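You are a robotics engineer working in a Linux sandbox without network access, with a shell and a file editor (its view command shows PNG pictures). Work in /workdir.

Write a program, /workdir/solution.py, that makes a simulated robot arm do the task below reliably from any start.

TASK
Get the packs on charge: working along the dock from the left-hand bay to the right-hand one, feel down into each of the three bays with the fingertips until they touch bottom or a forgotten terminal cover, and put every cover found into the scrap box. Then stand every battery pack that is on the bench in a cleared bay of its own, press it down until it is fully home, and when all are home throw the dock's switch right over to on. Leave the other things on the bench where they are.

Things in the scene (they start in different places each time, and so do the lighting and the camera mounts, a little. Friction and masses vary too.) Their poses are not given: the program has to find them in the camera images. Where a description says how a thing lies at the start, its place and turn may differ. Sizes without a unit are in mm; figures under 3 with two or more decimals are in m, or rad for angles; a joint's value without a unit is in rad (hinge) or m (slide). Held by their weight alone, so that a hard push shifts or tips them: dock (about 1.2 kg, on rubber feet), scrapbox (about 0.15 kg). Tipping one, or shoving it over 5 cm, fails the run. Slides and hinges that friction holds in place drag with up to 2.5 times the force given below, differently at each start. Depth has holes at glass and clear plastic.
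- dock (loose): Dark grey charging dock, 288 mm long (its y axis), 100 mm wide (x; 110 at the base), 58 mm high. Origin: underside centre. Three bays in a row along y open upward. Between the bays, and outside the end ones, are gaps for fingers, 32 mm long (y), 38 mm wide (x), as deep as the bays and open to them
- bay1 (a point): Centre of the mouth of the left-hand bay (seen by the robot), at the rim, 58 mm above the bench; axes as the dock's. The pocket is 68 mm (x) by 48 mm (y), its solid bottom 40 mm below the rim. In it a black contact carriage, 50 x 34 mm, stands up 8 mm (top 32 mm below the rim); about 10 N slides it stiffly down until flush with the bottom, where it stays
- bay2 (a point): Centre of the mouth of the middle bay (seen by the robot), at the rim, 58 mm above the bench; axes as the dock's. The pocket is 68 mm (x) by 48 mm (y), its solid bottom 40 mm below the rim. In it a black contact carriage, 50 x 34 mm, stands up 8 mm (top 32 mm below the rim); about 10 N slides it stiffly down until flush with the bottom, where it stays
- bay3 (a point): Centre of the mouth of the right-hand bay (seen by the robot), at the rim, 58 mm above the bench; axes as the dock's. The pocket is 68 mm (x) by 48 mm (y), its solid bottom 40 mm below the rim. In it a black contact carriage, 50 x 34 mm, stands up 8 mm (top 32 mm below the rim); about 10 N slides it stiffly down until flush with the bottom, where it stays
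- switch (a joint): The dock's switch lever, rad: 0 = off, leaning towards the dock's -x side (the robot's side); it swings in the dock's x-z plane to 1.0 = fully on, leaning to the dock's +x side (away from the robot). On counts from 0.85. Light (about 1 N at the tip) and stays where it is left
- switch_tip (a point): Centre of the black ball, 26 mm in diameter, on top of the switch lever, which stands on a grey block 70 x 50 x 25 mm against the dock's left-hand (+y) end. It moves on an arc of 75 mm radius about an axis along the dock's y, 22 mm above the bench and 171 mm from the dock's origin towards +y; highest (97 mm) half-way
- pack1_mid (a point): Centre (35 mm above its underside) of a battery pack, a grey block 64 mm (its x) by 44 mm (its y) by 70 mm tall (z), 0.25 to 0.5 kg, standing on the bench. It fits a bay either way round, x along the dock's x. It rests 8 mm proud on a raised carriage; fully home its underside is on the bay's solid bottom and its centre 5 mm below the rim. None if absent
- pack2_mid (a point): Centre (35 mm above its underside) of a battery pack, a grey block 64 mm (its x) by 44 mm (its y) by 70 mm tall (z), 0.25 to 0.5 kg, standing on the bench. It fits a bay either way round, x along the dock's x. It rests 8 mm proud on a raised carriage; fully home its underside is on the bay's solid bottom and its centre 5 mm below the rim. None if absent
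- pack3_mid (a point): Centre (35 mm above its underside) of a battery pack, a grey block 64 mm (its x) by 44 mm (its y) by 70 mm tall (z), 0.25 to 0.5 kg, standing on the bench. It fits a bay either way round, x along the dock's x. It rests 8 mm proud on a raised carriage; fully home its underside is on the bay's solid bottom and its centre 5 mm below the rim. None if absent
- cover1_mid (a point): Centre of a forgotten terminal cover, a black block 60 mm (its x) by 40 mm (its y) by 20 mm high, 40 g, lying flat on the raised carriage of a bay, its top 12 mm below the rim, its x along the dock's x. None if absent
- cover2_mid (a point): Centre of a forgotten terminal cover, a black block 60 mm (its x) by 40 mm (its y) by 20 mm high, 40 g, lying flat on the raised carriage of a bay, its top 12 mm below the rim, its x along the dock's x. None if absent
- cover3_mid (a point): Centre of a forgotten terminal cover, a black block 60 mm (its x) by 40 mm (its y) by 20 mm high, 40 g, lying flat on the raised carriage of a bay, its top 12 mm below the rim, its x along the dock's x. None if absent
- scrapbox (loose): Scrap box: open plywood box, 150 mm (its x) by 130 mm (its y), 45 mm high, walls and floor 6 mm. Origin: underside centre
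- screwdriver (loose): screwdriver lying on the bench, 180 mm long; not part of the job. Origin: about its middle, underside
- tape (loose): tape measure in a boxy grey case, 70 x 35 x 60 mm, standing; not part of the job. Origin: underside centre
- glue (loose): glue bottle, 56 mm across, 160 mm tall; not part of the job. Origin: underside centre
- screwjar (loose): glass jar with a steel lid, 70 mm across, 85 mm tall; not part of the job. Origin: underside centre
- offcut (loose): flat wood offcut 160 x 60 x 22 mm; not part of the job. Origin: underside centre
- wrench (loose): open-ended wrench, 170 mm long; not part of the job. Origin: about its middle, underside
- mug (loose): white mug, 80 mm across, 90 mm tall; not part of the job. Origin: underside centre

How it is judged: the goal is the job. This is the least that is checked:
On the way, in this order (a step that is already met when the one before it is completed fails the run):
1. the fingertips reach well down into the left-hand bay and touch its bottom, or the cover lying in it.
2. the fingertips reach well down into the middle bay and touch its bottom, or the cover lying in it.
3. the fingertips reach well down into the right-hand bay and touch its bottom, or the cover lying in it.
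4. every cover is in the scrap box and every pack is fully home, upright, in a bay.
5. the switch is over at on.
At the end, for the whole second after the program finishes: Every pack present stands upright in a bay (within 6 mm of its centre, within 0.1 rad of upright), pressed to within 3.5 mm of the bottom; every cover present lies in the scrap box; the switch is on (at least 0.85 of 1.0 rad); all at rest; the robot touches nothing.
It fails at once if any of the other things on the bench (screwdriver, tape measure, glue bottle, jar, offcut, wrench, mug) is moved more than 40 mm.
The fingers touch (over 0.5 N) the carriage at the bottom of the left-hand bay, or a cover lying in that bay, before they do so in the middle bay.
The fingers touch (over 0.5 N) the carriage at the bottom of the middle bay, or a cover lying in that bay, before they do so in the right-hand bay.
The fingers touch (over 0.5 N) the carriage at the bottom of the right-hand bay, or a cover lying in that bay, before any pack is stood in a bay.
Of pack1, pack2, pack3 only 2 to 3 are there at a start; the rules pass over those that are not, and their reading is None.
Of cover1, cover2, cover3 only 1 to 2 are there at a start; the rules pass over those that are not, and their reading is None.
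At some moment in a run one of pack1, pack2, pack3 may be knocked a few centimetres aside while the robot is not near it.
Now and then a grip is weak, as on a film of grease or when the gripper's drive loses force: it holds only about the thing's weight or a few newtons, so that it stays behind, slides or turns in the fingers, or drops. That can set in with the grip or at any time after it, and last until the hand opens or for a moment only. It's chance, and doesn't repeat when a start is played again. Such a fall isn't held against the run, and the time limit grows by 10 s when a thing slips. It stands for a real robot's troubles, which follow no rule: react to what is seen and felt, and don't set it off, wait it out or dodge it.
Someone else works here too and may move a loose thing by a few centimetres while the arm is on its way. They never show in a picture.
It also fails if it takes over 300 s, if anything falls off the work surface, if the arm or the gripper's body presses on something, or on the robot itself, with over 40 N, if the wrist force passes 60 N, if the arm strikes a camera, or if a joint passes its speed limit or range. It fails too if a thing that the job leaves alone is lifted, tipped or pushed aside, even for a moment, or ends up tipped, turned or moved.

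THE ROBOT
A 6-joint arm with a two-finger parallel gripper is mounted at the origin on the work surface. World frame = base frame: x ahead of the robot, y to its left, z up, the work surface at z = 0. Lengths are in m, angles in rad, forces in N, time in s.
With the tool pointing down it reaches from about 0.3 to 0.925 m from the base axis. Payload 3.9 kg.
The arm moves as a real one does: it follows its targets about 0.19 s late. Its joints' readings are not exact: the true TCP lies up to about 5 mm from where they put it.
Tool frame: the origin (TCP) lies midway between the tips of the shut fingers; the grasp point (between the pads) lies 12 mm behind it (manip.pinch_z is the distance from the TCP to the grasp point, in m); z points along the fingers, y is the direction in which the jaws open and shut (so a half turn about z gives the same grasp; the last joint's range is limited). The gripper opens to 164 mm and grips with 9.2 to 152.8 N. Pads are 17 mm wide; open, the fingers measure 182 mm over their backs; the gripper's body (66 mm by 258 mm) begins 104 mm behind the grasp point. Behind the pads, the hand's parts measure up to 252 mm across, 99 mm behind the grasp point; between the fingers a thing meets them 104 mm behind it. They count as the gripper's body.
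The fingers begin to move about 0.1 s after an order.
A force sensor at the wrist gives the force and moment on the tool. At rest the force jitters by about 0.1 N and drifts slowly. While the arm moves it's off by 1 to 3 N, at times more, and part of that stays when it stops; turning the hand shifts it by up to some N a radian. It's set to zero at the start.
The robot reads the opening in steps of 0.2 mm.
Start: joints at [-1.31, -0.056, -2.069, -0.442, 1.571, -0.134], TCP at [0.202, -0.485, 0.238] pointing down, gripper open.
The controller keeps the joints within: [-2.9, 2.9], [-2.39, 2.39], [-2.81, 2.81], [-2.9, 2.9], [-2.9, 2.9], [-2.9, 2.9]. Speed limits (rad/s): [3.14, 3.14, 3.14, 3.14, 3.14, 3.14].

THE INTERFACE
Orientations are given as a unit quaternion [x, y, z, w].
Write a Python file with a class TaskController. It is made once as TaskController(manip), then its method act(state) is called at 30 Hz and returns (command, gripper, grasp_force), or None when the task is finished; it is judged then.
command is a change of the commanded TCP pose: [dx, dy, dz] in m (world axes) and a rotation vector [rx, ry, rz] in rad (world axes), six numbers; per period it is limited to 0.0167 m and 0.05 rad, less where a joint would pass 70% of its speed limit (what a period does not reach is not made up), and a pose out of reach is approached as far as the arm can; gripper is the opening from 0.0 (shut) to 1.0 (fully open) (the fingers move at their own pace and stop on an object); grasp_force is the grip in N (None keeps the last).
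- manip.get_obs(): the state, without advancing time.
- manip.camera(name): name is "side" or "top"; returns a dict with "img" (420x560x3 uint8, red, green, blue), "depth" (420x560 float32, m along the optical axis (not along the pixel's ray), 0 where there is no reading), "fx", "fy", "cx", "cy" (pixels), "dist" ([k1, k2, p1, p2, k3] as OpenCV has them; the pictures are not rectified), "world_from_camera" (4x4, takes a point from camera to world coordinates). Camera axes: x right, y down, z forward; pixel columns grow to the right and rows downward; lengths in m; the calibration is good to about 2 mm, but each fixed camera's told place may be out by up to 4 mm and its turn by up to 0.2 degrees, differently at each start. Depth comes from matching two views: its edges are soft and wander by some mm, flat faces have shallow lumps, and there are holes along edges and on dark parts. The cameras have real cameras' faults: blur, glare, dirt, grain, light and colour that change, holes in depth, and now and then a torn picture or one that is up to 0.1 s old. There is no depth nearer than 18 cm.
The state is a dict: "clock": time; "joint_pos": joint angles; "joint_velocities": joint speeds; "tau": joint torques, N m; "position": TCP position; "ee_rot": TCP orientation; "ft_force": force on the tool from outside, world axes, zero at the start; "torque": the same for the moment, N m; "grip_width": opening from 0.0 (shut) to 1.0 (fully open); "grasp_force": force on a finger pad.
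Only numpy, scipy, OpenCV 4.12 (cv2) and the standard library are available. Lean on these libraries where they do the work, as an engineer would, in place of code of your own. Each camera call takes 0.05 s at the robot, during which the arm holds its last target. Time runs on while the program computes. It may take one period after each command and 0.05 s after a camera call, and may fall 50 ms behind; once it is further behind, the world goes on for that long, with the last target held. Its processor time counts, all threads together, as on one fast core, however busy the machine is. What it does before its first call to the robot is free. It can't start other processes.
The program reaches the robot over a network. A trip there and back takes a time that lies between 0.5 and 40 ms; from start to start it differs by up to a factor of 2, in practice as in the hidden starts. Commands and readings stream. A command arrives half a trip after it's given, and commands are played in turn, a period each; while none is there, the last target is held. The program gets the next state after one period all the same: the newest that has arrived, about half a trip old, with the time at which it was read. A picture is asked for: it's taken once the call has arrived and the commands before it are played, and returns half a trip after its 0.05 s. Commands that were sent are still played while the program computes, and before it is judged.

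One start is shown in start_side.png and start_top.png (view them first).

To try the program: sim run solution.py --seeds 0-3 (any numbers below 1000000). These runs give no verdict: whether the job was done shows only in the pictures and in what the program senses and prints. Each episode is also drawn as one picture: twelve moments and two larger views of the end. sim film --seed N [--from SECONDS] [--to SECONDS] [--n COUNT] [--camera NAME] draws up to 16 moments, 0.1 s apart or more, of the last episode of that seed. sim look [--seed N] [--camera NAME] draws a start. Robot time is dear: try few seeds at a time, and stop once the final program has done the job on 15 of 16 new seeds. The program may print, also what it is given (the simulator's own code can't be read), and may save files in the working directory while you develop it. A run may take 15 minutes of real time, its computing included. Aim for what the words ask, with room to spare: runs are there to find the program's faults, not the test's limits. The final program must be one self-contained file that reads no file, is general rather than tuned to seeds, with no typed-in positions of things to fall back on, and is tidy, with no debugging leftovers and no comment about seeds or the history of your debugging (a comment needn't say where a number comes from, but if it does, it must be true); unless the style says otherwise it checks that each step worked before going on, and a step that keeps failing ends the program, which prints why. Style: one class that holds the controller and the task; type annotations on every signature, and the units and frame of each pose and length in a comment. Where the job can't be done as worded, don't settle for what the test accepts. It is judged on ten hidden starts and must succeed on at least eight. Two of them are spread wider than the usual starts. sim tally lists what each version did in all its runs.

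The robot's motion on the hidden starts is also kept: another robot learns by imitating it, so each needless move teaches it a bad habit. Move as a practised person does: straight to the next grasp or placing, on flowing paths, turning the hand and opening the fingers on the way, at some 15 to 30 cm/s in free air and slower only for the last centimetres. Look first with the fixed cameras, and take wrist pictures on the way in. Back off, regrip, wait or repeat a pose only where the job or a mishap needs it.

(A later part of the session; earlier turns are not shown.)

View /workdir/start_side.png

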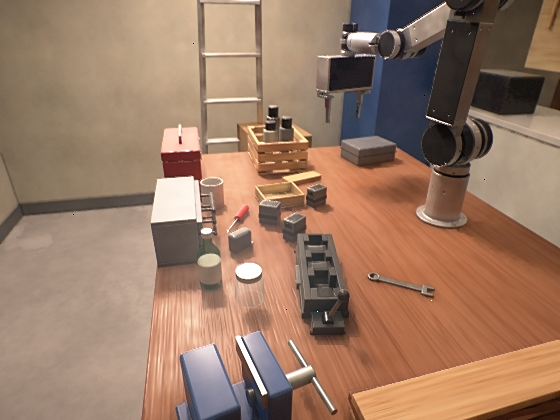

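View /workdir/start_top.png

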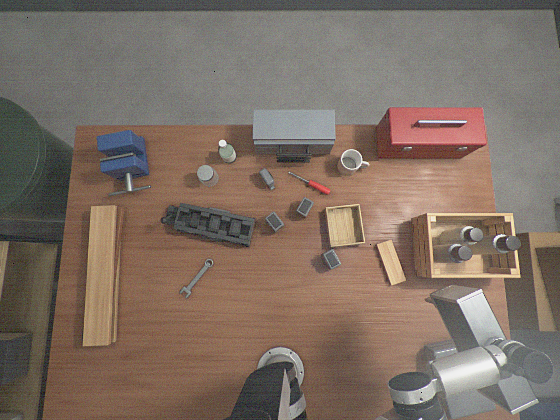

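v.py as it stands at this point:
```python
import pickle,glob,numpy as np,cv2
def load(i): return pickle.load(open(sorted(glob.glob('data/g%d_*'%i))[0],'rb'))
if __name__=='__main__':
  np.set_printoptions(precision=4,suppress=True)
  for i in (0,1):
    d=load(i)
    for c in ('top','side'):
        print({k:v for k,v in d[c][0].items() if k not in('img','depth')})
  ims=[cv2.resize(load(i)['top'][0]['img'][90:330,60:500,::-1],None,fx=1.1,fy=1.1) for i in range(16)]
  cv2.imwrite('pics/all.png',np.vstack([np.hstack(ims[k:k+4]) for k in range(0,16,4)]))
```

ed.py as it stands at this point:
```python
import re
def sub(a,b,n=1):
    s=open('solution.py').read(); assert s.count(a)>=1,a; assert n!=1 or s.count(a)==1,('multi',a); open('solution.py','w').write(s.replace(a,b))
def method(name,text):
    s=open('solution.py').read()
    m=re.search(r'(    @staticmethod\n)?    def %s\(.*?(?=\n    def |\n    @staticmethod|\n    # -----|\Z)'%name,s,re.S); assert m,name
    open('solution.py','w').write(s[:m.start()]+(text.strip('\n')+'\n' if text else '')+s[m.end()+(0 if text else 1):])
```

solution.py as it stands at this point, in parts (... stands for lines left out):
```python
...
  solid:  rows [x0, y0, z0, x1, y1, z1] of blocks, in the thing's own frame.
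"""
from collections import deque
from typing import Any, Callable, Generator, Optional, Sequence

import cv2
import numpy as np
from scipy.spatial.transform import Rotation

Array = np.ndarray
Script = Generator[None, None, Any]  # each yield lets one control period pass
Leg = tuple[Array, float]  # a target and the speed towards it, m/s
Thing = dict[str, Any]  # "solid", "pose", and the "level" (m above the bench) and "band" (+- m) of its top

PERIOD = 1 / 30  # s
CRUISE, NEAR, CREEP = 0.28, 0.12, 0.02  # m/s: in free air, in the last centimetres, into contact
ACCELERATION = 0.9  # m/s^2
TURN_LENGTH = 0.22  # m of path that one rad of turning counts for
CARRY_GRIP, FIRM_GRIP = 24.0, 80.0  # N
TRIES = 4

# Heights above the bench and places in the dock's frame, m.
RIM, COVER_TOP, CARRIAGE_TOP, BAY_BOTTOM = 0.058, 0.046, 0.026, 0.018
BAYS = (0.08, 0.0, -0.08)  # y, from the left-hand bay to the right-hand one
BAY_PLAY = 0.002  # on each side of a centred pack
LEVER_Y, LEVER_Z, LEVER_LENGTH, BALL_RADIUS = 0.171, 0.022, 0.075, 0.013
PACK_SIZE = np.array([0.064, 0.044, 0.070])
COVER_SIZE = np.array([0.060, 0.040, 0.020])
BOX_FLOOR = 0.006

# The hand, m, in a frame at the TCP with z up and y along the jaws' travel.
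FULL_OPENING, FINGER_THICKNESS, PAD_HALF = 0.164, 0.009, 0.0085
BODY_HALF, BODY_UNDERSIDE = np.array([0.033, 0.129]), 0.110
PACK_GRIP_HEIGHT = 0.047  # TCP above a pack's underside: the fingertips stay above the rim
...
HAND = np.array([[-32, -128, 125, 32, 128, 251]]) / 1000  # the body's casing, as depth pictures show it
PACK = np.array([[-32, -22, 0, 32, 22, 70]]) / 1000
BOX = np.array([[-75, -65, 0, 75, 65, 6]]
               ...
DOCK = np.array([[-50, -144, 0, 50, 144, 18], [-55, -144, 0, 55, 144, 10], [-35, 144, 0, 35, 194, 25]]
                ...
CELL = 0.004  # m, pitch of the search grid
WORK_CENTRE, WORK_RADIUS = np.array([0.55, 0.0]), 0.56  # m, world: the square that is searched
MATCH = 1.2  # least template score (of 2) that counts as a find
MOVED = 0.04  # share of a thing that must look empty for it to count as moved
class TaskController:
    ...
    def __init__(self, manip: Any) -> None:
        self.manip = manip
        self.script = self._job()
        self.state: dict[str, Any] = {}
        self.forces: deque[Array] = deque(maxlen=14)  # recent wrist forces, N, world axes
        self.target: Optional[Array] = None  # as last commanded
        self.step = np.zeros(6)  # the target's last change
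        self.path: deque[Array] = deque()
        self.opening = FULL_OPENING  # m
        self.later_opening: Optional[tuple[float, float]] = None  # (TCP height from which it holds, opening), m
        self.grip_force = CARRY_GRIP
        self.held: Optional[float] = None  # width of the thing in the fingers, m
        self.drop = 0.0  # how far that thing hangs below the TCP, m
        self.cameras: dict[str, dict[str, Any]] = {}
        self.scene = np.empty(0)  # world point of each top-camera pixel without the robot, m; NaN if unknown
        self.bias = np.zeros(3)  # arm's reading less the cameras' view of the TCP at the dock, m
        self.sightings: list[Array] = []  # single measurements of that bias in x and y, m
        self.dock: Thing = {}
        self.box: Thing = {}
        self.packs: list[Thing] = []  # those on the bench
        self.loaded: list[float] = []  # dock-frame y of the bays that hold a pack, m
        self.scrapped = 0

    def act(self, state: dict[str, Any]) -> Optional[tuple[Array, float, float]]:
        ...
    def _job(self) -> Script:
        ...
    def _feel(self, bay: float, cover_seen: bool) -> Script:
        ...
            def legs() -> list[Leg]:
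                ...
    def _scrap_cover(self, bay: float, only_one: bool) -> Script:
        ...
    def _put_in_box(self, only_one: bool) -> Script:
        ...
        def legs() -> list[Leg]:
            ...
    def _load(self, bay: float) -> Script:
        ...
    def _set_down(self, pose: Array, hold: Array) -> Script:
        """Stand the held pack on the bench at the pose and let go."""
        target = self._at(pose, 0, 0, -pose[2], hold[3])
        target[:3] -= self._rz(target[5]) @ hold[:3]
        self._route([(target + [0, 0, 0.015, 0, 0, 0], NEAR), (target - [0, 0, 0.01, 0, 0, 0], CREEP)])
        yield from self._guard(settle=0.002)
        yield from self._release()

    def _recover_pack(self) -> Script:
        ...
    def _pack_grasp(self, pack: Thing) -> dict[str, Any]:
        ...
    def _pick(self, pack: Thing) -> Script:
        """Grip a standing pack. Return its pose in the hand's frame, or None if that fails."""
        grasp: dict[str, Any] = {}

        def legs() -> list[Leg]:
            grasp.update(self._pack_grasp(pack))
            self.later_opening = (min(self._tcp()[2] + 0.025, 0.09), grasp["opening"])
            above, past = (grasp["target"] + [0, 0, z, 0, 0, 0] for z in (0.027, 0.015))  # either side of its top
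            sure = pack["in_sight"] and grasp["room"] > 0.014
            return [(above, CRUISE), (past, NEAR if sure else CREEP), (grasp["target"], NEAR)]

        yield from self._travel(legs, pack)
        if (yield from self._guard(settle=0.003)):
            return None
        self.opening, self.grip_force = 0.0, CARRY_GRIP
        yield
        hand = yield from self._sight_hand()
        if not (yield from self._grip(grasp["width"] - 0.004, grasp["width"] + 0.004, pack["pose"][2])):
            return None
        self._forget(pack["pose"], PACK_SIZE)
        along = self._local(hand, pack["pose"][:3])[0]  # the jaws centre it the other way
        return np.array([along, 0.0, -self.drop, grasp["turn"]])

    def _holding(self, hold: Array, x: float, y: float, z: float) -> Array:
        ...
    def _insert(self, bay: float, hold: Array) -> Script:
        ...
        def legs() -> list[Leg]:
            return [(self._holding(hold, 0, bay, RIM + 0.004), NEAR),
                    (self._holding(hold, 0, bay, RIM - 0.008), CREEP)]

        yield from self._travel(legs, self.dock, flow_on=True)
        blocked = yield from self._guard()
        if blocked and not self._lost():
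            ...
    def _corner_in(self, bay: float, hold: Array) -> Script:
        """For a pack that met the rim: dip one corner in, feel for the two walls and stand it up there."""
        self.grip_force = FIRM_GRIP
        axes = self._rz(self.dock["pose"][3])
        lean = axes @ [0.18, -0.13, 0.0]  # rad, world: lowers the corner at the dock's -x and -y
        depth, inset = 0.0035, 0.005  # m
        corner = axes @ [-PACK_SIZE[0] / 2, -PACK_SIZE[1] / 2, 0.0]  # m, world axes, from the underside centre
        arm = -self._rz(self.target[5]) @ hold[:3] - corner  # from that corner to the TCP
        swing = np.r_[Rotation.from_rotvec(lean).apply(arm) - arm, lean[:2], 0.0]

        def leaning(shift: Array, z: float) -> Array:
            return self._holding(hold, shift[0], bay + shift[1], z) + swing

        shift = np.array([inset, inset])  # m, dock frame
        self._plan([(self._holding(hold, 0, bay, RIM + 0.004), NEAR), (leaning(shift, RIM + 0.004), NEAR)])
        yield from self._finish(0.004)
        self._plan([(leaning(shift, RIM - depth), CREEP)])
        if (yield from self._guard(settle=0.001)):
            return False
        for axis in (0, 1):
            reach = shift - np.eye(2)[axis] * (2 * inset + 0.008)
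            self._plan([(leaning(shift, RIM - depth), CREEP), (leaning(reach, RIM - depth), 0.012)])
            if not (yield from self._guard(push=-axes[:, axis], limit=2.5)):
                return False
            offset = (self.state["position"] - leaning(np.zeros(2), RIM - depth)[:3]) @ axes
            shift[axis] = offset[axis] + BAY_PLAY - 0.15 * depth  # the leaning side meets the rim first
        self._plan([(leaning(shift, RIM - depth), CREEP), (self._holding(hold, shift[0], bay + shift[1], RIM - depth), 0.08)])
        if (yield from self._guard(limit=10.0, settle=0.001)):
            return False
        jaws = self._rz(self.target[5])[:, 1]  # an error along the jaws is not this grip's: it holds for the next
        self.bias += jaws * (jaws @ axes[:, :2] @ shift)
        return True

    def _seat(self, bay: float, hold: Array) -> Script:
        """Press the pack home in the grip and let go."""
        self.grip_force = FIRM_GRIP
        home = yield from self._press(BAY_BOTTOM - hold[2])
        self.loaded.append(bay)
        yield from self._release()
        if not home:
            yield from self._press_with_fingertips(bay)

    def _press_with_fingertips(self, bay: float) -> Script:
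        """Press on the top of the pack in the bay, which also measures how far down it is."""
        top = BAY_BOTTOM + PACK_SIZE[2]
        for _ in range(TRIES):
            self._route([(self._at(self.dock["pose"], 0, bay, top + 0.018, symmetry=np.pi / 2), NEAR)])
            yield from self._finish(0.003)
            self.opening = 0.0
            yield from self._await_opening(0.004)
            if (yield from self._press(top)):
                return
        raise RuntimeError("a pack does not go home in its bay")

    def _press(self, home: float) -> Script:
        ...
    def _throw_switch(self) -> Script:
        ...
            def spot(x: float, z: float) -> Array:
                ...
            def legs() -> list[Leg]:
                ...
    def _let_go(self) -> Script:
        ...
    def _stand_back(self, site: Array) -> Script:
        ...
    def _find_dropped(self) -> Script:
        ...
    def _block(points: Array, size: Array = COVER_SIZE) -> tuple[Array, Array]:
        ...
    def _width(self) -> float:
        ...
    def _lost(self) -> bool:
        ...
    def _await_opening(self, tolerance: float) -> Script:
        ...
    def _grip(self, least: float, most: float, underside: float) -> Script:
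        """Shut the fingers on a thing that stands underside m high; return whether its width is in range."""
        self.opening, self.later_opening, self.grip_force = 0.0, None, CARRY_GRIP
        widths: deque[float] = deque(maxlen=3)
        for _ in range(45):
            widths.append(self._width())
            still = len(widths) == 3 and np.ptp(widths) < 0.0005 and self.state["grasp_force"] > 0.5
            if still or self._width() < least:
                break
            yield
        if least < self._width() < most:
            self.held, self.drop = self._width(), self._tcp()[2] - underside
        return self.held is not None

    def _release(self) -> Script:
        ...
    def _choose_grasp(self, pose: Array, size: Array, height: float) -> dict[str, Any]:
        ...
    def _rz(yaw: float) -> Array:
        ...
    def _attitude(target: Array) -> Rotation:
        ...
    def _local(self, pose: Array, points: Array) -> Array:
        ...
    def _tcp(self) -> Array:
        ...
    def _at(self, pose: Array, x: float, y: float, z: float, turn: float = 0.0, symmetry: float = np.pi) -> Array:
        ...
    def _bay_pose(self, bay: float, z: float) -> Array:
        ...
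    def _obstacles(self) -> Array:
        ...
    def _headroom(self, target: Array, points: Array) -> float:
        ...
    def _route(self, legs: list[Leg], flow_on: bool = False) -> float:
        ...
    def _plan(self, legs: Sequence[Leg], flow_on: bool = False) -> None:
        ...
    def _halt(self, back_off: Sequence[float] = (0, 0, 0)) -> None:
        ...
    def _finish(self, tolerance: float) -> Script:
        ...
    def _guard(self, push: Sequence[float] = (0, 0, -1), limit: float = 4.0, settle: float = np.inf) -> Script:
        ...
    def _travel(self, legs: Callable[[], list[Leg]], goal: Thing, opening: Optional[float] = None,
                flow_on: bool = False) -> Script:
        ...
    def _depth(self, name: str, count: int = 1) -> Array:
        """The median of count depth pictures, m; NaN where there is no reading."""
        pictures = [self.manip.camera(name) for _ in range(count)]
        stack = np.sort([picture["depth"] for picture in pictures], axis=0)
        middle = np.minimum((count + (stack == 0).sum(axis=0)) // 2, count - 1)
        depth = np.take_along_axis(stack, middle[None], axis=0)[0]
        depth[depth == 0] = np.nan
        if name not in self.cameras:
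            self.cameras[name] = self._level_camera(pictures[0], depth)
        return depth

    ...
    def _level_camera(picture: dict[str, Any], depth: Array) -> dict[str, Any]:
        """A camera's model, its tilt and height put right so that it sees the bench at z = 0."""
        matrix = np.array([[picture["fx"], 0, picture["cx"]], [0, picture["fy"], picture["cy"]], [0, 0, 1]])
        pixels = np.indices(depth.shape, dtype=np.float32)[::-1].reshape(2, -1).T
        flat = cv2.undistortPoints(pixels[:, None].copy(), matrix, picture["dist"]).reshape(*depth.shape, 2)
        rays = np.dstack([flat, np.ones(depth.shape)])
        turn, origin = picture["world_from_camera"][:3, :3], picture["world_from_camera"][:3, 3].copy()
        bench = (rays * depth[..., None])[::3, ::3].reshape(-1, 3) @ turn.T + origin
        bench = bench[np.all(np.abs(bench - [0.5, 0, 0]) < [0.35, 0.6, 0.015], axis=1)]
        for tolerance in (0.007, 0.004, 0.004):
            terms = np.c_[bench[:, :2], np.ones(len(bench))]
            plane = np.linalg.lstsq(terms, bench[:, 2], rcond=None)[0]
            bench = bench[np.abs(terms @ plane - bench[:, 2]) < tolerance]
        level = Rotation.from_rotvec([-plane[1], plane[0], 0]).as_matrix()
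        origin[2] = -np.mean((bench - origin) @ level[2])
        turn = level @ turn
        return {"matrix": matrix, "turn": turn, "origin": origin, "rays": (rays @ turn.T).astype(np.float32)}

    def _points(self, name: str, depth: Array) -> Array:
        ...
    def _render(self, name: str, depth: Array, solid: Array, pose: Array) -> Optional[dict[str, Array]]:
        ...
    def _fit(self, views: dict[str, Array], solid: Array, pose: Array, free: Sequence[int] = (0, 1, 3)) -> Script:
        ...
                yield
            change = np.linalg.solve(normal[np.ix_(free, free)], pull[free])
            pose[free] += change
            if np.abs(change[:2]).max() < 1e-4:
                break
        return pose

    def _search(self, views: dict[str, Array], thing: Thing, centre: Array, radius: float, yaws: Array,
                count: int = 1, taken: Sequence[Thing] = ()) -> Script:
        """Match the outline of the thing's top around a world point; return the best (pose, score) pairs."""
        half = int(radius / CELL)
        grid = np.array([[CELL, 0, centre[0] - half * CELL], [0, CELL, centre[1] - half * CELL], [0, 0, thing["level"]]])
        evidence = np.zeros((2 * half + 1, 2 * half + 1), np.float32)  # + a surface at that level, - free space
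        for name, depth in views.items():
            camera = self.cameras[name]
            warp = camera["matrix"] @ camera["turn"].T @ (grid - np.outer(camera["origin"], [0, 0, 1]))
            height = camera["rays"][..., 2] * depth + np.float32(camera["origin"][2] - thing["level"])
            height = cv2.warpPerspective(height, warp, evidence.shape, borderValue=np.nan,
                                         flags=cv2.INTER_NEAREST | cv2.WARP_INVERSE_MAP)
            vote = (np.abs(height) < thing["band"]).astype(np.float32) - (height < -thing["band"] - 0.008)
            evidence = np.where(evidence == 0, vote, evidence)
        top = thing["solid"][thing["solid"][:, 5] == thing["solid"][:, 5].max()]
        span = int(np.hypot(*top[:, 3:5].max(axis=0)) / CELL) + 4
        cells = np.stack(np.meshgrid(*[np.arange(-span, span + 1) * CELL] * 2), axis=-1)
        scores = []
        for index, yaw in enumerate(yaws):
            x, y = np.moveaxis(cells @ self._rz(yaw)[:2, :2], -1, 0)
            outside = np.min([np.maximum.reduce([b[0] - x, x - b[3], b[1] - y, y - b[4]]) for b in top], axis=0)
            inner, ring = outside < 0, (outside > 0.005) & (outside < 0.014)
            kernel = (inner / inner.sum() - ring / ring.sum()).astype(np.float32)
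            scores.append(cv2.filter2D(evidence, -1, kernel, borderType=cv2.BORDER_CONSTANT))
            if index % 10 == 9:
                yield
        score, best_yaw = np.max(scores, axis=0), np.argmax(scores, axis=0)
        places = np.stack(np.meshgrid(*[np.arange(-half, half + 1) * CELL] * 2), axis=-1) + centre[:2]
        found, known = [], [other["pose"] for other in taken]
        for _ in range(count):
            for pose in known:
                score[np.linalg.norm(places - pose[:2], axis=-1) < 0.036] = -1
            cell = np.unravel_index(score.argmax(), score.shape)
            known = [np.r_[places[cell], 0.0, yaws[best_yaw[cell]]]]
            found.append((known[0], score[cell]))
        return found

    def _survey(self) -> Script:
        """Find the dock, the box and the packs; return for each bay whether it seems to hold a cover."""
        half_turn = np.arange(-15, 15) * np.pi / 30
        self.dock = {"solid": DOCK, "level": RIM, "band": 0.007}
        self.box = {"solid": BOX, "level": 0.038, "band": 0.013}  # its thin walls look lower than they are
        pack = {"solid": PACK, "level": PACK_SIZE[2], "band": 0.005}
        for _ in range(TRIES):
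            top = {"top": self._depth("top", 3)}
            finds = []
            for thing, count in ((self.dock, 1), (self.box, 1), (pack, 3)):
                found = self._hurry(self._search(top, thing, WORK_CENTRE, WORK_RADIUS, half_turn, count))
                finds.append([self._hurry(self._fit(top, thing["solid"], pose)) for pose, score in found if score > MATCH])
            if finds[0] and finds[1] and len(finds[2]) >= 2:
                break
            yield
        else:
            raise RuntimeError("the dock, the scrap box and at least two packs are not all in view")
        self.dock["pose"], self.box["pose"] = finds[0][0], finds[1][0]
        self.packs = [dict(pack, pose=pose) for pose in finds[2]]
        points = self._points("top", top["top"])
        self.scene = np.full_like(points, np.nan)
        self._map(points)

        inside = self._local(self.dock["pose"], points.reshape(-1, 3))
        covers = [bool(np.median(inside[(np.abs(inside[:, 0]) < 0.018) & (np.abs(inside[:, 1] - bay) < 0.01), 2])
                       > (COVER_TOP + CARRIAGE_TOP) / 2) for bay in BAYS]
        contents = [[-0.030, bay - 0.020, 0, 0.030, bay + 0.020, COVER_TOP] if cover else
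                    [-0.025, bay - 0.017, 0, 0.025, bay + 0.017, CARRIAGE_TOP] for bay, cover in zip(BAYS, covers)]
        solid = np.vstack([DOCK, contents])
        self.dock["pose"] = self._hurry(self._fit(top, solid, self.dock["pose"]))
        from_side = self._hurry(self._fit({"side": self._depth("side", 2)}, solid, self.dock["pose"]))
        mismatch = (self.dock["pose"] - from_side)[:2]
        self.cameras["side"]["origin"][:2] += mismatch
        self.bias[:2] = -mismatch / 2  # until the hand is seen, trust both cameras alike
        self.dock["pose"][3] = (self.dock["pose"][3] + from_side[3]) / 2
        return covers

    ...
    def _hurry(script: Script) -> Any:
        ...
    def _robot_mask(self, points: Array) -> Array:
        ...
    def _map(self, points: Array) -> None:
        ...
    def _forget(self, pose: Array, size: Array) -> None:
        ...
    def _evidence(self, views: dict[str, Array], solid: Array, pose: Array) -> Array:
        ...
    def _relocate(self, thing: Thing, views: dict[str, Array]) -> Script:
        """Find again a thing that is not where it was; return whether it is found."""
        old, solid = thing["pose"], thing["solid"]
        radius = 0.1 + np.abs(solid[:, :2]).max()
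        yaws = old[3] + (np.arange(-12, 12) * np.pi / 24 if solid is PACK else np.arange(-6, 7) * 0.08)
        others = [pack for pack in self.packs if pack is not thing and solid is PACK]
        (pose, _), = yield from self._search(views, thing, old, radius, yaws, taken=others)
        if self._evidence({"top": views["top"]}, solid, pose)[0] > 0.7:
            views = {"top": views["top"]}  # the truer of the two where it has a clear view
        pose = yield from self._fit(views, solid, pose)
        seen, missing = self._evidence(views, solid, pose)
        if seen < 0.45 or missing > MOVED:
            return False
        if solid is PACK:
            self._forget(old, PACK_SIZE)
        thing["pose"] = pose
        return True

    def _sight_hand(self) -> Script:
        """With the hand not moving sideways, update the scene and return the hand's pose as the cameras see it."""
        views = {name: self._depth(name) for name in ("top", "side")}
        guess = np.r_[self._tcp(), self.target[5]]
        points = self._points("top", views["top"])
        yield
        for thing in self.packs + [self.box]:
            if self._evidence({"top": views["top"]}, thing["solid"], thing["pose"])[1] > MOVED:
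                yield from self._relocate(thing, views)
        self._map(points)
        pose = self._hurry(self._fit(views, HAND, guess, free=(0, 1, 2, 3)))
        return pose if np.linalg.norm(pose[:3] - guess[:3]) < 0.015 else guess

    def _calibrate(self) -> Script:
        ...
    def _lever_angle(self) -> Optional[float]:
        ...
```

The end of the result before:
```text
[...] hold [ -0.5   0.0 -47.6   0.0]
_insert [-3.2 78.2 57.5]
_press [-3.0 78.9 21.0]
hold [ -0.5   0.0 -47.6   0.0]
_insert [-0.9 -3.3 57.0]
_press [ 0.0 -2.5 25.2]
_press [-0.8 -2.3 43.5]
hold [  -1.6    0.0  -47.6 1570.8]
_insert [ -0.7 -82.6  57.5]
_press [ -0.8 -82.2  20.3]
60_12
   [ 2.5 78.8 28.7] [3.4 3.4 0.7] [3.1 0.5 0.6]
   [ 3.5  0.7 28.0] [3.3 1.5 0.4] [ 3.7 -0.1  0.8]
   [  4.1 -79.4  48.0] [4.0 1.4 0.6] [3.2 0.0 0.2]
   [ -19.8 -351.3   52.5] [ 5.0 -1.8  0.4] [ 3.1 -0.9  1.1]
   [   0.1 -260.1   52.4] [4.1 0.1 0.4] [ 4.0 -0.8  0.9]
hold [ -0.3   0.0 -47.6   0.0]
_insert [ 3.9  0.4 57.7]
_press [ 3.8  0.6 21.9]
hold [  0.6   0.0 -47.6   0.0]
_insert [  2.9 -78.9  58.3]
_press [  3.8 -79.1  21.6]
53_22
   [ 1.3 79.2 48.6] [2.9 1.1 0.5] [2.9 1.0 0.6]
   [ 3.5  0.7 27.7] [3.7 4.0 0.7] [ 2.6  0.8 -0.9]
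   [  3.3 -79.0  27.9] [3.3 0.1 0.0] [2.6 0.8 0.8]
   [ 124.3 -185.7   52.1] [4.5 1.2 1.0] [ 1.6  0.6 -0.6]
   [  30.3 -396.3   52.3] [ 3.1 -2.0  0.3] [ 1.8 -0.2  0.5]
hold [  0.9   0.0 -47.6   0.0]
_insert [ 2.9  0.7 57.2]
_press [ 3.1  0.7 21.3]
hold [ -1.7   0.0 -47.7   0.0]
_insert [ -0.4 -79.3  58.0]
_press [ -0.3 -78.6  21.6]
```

```bash
cd /workdir; cat > t6.py <<'E'
from v import load
from solution import *
import pickle
class M:
    def __init__(s,d): s.d=d; s.i=0
    def camera(s,n): s.i+=1; return s.d[n][s.i%len(s.d[n])]
def setup(i):
    d=load(i); c=TaskController(M(d)); c.state=d['st']; c.target=np.r_[c.state['position'],0,0,-1.17]; c._hurry(c._survey()); return d,c
if __name__=='__main__':
  ims=[];S=[]
  for i in range(16):
    d,c=setup(i)
    for p in c.packs:
        g=np.stack(np.meshgrid(np.arange(-45,45.1,.5),np.arange(-35,35.1,.5)),-1)/1e3
        P=np.dstack([g,np.full(g.shape[:2],.07)]).reshape(-1,3)@c._rz(p['pose'][3]).T+p['pose'][:3]; cam=c.cameras['top']
        uv=cv2.projectPoints((P-cam['origin'])@cam['turn'],np.zeros(3),np.zeros(3),cam['matrix'],d['top'][0]['dist'])[0].reshape(g.shape).astype('f4')
        ims.append(cv2.remap(d['top'][0]['img'],uv,None,cv2.INTER_CUBIC)[...,::-1])
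        if len(S)<8:
          cam=c.cameras['side']; u,v=cv2.projectPoints((p['pose'][None,:3]+[0,0,.035]-cam['origin'])@cam['turn'],np.zeros(3),np.zeros(3),cam['matrix'],d['top'][0]['dist'])[0].ravel().astype(int)
          S.append(cv2.resize(d['side'][0]['img'][v-22:v+22,u-22:u+22,::-1],(181,181),interpolation=2))
  m=np.mean(ims,0); ims=ims[:39]+[np.clip(m*1.5,0,255).astype('u1')]
  print(m[60:80,:,1].mean(0)[::2].round(),m[:,70:110,1].mean(1)[::2].round())
  cv2.imwrite('pics/a.png',np.vstack([np.hstack(ims[k:k+8]) for k in range(0,40,8)]+[np.hstack(S)]))
E
python t6.py
```

View /workdir/pics/a.png

```text
[110. 109. 108. 106. 105. 104. 103. 102. 101.  99.  98.  98. 101. 108.
 118. 130. 140. 146. 144. 135. 121. 105.  93.  86.  83.  85.  87.  88.
  89.  90.  91.  91.  92.  92.  92.  92.  92.  91.  90.  90.  90.  91.
  91.  91.  91.  91.  91.  92.  92.  92.  92.  92.  91.  91.  91.  90.
  91.  91.  92.  93.  92.  91.  90.  89.  88.  87.  86.  87.  93. 103.
 116. 130. 140. 144. 140. 131. 121. 112. 106. 102. 101. 102. 104. 107.
 110. 113. 114. 116. 116. 116. 116.] [103. 102. 102. 102. 101. 101. 100.  99.  98.  96.  95.  97. 101. 109.
 121. 133. 144. 148. 143. 129. 111.  95.  85.  82.  84.  87.  89.  90.
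  90.  90.  91.  91.  91.  91.  91.  91.  91.  91.  92.  91.  91.  90.
  90.  88.  87.  86.  87.  92. 102. 116. 131. 144. 151. 152. 147. 138.
 127. 118. 112. 108. 105. 103. 101.  99.  98.  97.  96.  97.  98. 100.
 101.]
```

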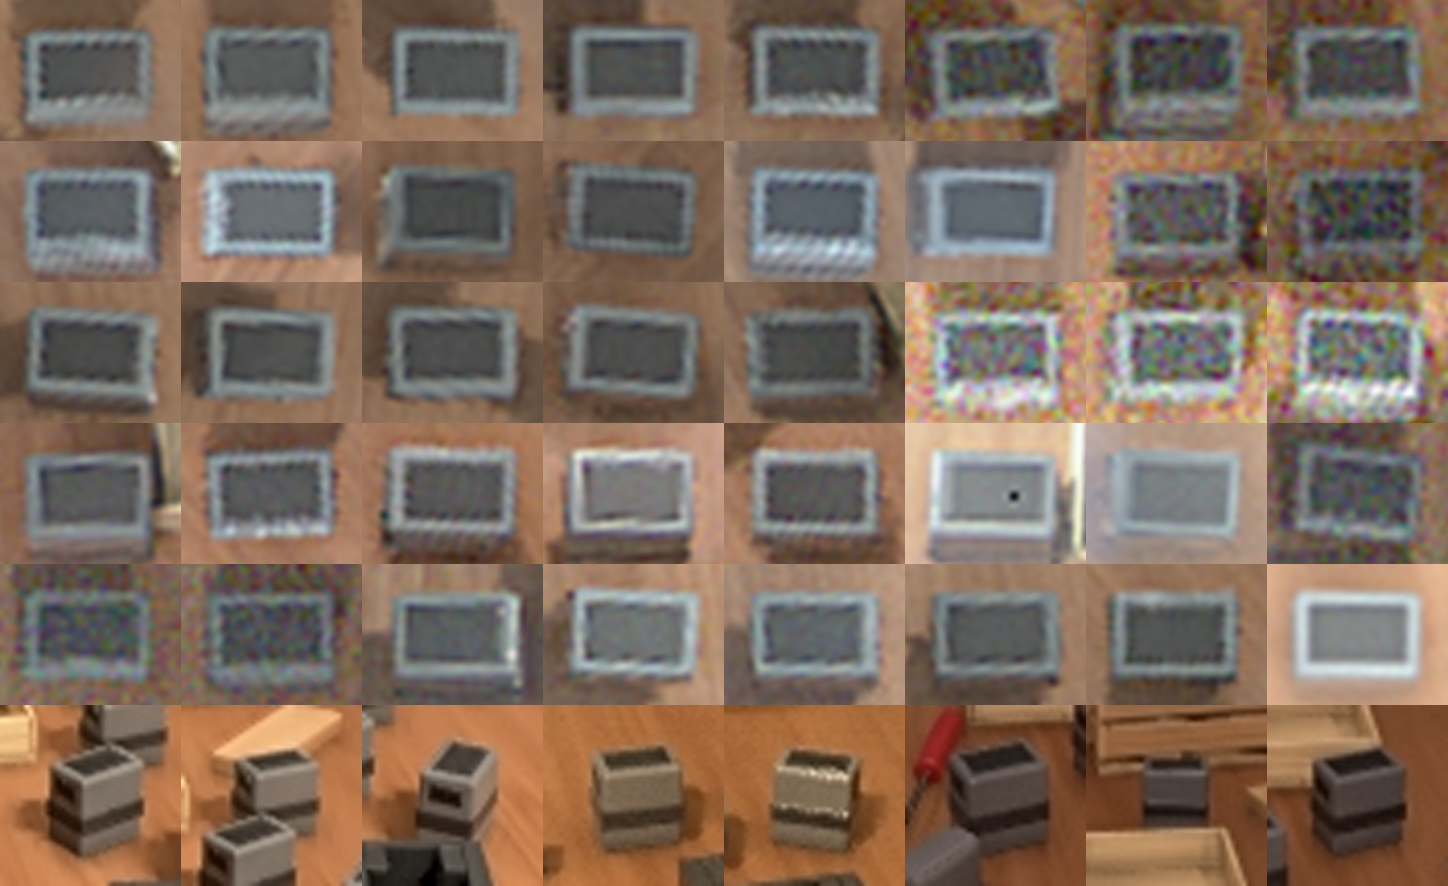

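```bash
cd /workdir; cat > e2.py <<'E'
from ed import *
sub("from scipy.spatial","from scipy.optimize import minimize\nfrom scipy.spatial")
sub("COVER_SIZE = np","PACK_PANEL = np.array([0.050, 0.030])  # the dark rectangle on a pack's top, as pictures show it\nCOVER_SIZE = np")
sub('''        return depth
''','''        self.cameras[name]["grey"] = np.mean([cv2.cvtColor(picture["img"], cv2.COLOR_RGB2GRAY) for picture in pictures],
                                             axis=0, dtype=np.float32)
        return depth
''')
sub('NaN where there is no reading."""','NaN where there is no reading. Keeps their grey image."""')
sub('''        return {"matrix": matrix, "turn": turn, "origin": origin, "rays": (rays @ turn.T).astype(np.float32)}
''','''        return {"matrix": matrix, "dist": picture["dist"], "turn": turn, "origin": origin,
                "rays": (rays @ turn.T).astype(np.float32)}

    def _brightness(self, name: str, points: Array) -> Array:
        """The grey value at each of the world points in the camera's last picture."""
        camera = self.cameras[name]
        pixels, _ = cv2.projectPoints((points - camera["origin"]) @ camera["turn"], np.zeros(3), np.zeros(3),
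                                      camera["matrix"], camera["dist"])
        return cv2.remap(camera["grey"], pixels.astype(np.float32), None, cv2.INTER_CUBIC).ravel()
''')
sub('''    def _search(''','''    def _sharpen(self, pose: Array) -> Array:
        """Refine a standing pack's pose on the panel on its top, whose edges are truer than those in depth."""
        run = np.linspace(-0.9, 0.9, 12)
        outline = np.array([point for s in (-1, 1) for t in run for point in ((s, t), (t, s))])
        outward = np.trunc(outline) * 0.002
        spots = np.vstack([outline * PACK_PANEL / 2 + side * outward for side in (1, -1)])
        spots = np.c_[spots, np.full(len(spots), PACK_SIZE[2])]
        steps = np.array([[0.001, 0, 0, 0], [0, 0.001, 0, 0], [0, 0, 0, 0.04]])

        def dullness(move: Array) -> float:
            trial = pose + move @ steps
            light, dark = self._brightness("top", spots @ self._rz(trial[3]).T + trial[:3]).reshape(2, -1)
            return float(np.mean(dark - light))

        best = minimize(dullness, np.zeros(3), method="Nelder-Mead",
                        options={"initial_simplex": np.vstack([np.eye(3), -np.ones(3)]), "xatol": 0.1, "fatol": 0.1})
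        return pose + best.x @ steps if np.abs(best.x).max() < 4.5 else pose

    def _search(''')
sub("[dict(pack, pose=pose) for","[dict(pack, pose=self._sharpen(pose)) for")
sub('''        if self._evidence({"top": views["top"]}, solid, pose)[0] > 0.7:
''','''        from_top = self._evidence({"top": views["top"]}, solid, pose)[0] > 0.7
        if from_top:
''')
sub('''            self._forget(old, PACK_SIZE)
''','''            self._forget(old, PACK_SIZE)
            pose = self._sharpen(pose) if from_top else pose
''')
sub('''        pose = self._hurry(self._fit(views, HAND, guess, free=(0, 1, 2, 3)))
        return pose if np.linalg.norm(pose[:3] - guess[:3]) < 0.015 else guess
''','''        poses = [self._hurry(self._fit({name: depth}, HAND, guess, free=(0, 1, 2, 3))) for name, depth in views.items()]
        good = [share * (np.linalg.norm(pose[:2] - guess[:2]) < 0.01) for share, pose in zip((0.4, 0.6), poses)]
        return np.average(poses, axis=0, weights=good) if any(good) else guess
''')
sub("self.opening, self.grip_force = 0.0, CARRY_GRIP","self.opening = 0.0")
sub("0.0, None, CARRY_GRIP","0.0, None, FIRM_GRIP")
sub("self.grip_force = CARRY_GRIP\n","self.grip_force = FIRM_GRIP\n")
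sub("CARRY_GRIP, FIRM_GRIP = 24.0, 80.0  # N","LIGHT_GRIP, FIRM_GRIP = 24.0, 70.0  # N")
sub('''                    (self._holding(hold, 0, bay, RIM - 0.008), CREEP)]

        yield from self._travel(legs, self.dock, flow_on=True)
        blocked = yield from self._guard()
''','''                    (self._holding(hold, 0, bay, RIM + 0.002), CREEP)]

        yield from self._travel(legs, self.dock, flow_on=True)
        self.grip_force = LIGHT_GRIP  # a pack that has slid down meets the rim early, and must then give
        blocked = yield from self._guard()
        self.grip_force = FIRM_GRIP
        if not blocked:
            self._plan([(self._holding(hold, 0, bay, RIM - 0.008), CREEP)], flow_on=True)
            blocked = yield from self._guard()
''')
sub('''stand it up there."""
        self.grip_force = FIRM_GRIP
''','''stand it up there."""
''')
sub('''and let go."""
        self.grip_force = FIRM_GRIP
''','''and let go."""
''')
sub("BAY_PLAY - 0.15 * depth  # the leaning side meets the rim first","BAY_PLAY")
E
python e2.py; cat > t7.py <<'E'
from t6 import *
import time
np.set_printoptions(precision=1,suppress=True,linewidth=200)
E=[];F=[]
for i in range(16):
    d,c=setup(i); top={'top':c._depth('top',3)}
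    for p in c.packs:
        a=c._hurry(c._fit(top,PACK,p['pose'])); t=time.time(); b=c._sharpen(a); t=time.time()-t; E.append((b-a)*1e3); F.append((b-p['pose'])*1e3)
print(np.mean(E,0),np.std(E,0),np.abs(E).max(0),np.std(F,0),np.abs(F).max(0),t)
E
python t7.py;  cat solution.py dev_tail.py > dev.py; sim run dev.py --seeds 4-11 | grep -v drawn
```

```text
[ 0.1 -0.4  0.   6.7] [ 0.8  0.7  0.  25.6] [ 2.1  3.   0.  64.6] [0.1 0.1 0.  5.3] [ 0.2  0.3  0.  12.5] 0.0025894641876220703
seed 4: ran (34.14 s, 0.52 s of it while the program computed)
  peaks (forces smoothed over 0.04 s; joint_speed as a share of its limit): {'wrist_N': 36.22, 'joint_speed': 0.25}
  printed:
    key 60_12 [False, False, True] 2
     27.0- 29.0 _press_with_fingertips  tcp [  1.  -80.   88.2] w 0.4 bias [3.5 0.2 3.3]
    Done: covers scrapped, packs home, switch on.
seed 5: ran (37.23 s, 0.53 s of it while the program computed)
  peaks (forces smoothed over 0.04 s; joint_speed as a share of its limit): {'wrist_N': 42.63, 'joint_speed': 0.29}
  printed:
    key 53_22 [True, False, False] 2
     22.4- 24.4 _press_with_fingertips  tcp [ 0.8  0.2 88.3] w 0.4 bias [3.  0.9 3.2]
    Done: covers scrapped, packs home, switch on.
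seed 6: ran (45.24 s, 0.53 s of it while the program computed)
  peaks (forces smoothed over 0.04 s; joint_speed as a share of its limit): {'wrist_N': 10.78, 'joint_speed': 0.28}; upsets: ['pack2 knocked at 21.8 s']
  printed:
    key 54_24 [False, True, True] 2
     17.1- 17.4 _put_in_box False tcp [ -1.3 -80.5  45.3] w 35.2 bias [ 4.1 -2.9  3.2]
     18.5- 21.5 _stand_back  tcp [  22.6 -387.7  178.1] w 47.2 bias [ 4.1 -2.9  3.2]
     17.4- 21.5 _find_dropped  tcp [  22.6 -387.7  178.1] w 47.2 bias [ 4.1 -2.9  3.2]
     28.9- 28.9 _relocate True tcp [  26.1 -394.8  176.7] w 25.5 bias [ 4.1 -2.9  3.2]
     26.0- 28.9 _stand_back  tcp [  26.1 -394.8  176.7] w 25.5 bias [ 4.1 -2.9  3.2]
     26.0- 28.9 _find_dropped  tcp [  26.1 -394.8  176.7] w 25.5 bias [ 4.1 -2.9  3.2]
     33.3- 36.2 _stand_back  tcp [  24.3 -393.9  176.7] w 25.5 bias [ 4.1 -2.9  3.2]
     33.3- 36.2 _find_dropped  tcp [  24.3 -393.9  176.7] w 25.5 bias [ 4.1 -2.9  3.2]
     40.7- 43.5 _stand_back  tcp [  22.6 -392.6  176.7] w 25.5 bias [ 4.1 -2.9  3.2]
     40.6- 43.5 _find_dropped  tcp [  22.6 -392.6  176.7] w 25.5 bias [ 4.1 -2.9  3.2]
    Giving up: a cover cannot be brought to the scrap box
seed 7: ran (42.12 s, 0.51 s of it while the program computed)
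  peaks (forces smoothed over 0.04 s; joint_speed as a share of its limit): {'wrist_N': 26.35, 'joint_speed': 0.38}; upsets: ['pack2 knocked at 38.1 s']
  printed:
    key 50_18 [False, True, False] 3
    Done: covers scrapped, packs home, switch on.
seed 8: stopped at 27.79 s: the force at the wrist passed 60 N (27.79 s, 0.52 s of it while the program computed)
  peaks (forces smoothed over 0.04 s; joint_speed as a share of its limit): {'wrist_N': 61.65, 'joint_speed': 0.31}; upsets: ['pack1 was moved 16 mm at 11.1 s', 'pack2 knocked at 17.2 s']
  printed:
    key 41_15 [False, False, True] 2
     17.8- 21.4 _corner_in False tcp [ -6.   3. 105.] w 43.7 bias [0.2 1.3 2.3]
     15.2- 21.4 _insert False tcp [ -6.   3. 105.] w 43.7 bias [0.2 1.3 2.3]
     21.4- 21.6 _set_down  tcp [ -5.    3.8 104.7] w 49.7 bias [0.2 1.3 2.3]
     23.2- 23.2 _relocate True tcp [  -2.7 -229.9  168.1] w 61.8 bias [0.2 1.3 2.3]
     21.6- 23.2 _stand_back  tcp [  -2.7 -229.9  168.1] w 61.8 bias [0.2 1.3 2.3]
     21.6- 23.2 _find_dropped  tcp [  -2.7 -229.9  168.1] w 61.8 bias [0.2 1.3 2.3]
     21.6- 23.2 _recover_pack [420.8 130.8  29.5  27.1] tcp [  -2.7 -229.9  168.1] w 61.8 bias [0.2 1.3 2.3]
seed 9: ran (47.61 s, 0.51 s of it while the program computed)
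  peaks (forces smoothed over 0.04 s; joint_speed as a share of its limit): {'wrist_N': 27.19, 'joint_speed': 0.39}; upsets: ['pack1 was moved 22 mm at 2.6 s']
  printed:
    key 44_14 [True, True, False] 3
      4.8-  5.0 _relocate True tcp [-0.  79.8 45.6] w 0.4 bias [-0.4 -1.9  2.3]
    Done: covers scrapped, packs home, switch on.
seed 10: ran (32.72 s, 0.47 s of it while the program computed)
  peaks (forces smoothed over 0.04 s; joint_speed as a share of its limit): {'wrist_N': 21.05, 'joint_speed': 0.4}; upsets: ['pack1 knocked at 17.9 s']
  printed:
    key 56_14 [False, False, True] 2
     21.6- 21.6 _relocate True tcp [ -91.5 -125.1  131.8] w 73.9 bias [0.1 3.  2.8]
    Done: covers scrapped, packs home, switch on.
seed 11: ran (34.11 s, 0.57 s of it while the program computed)
  peaks (forces smoothed over 0.04 s; joint_speed as a share of its limit): {'wrist_N': 24.29, 'joint_speed': 0.26}; upsets: ['pack2 knocked at 30.0 s']
  printed:
    key 50_24 [False, False, True] 2
    Done: covers scrapped, packs home, switch on.
8 run
```

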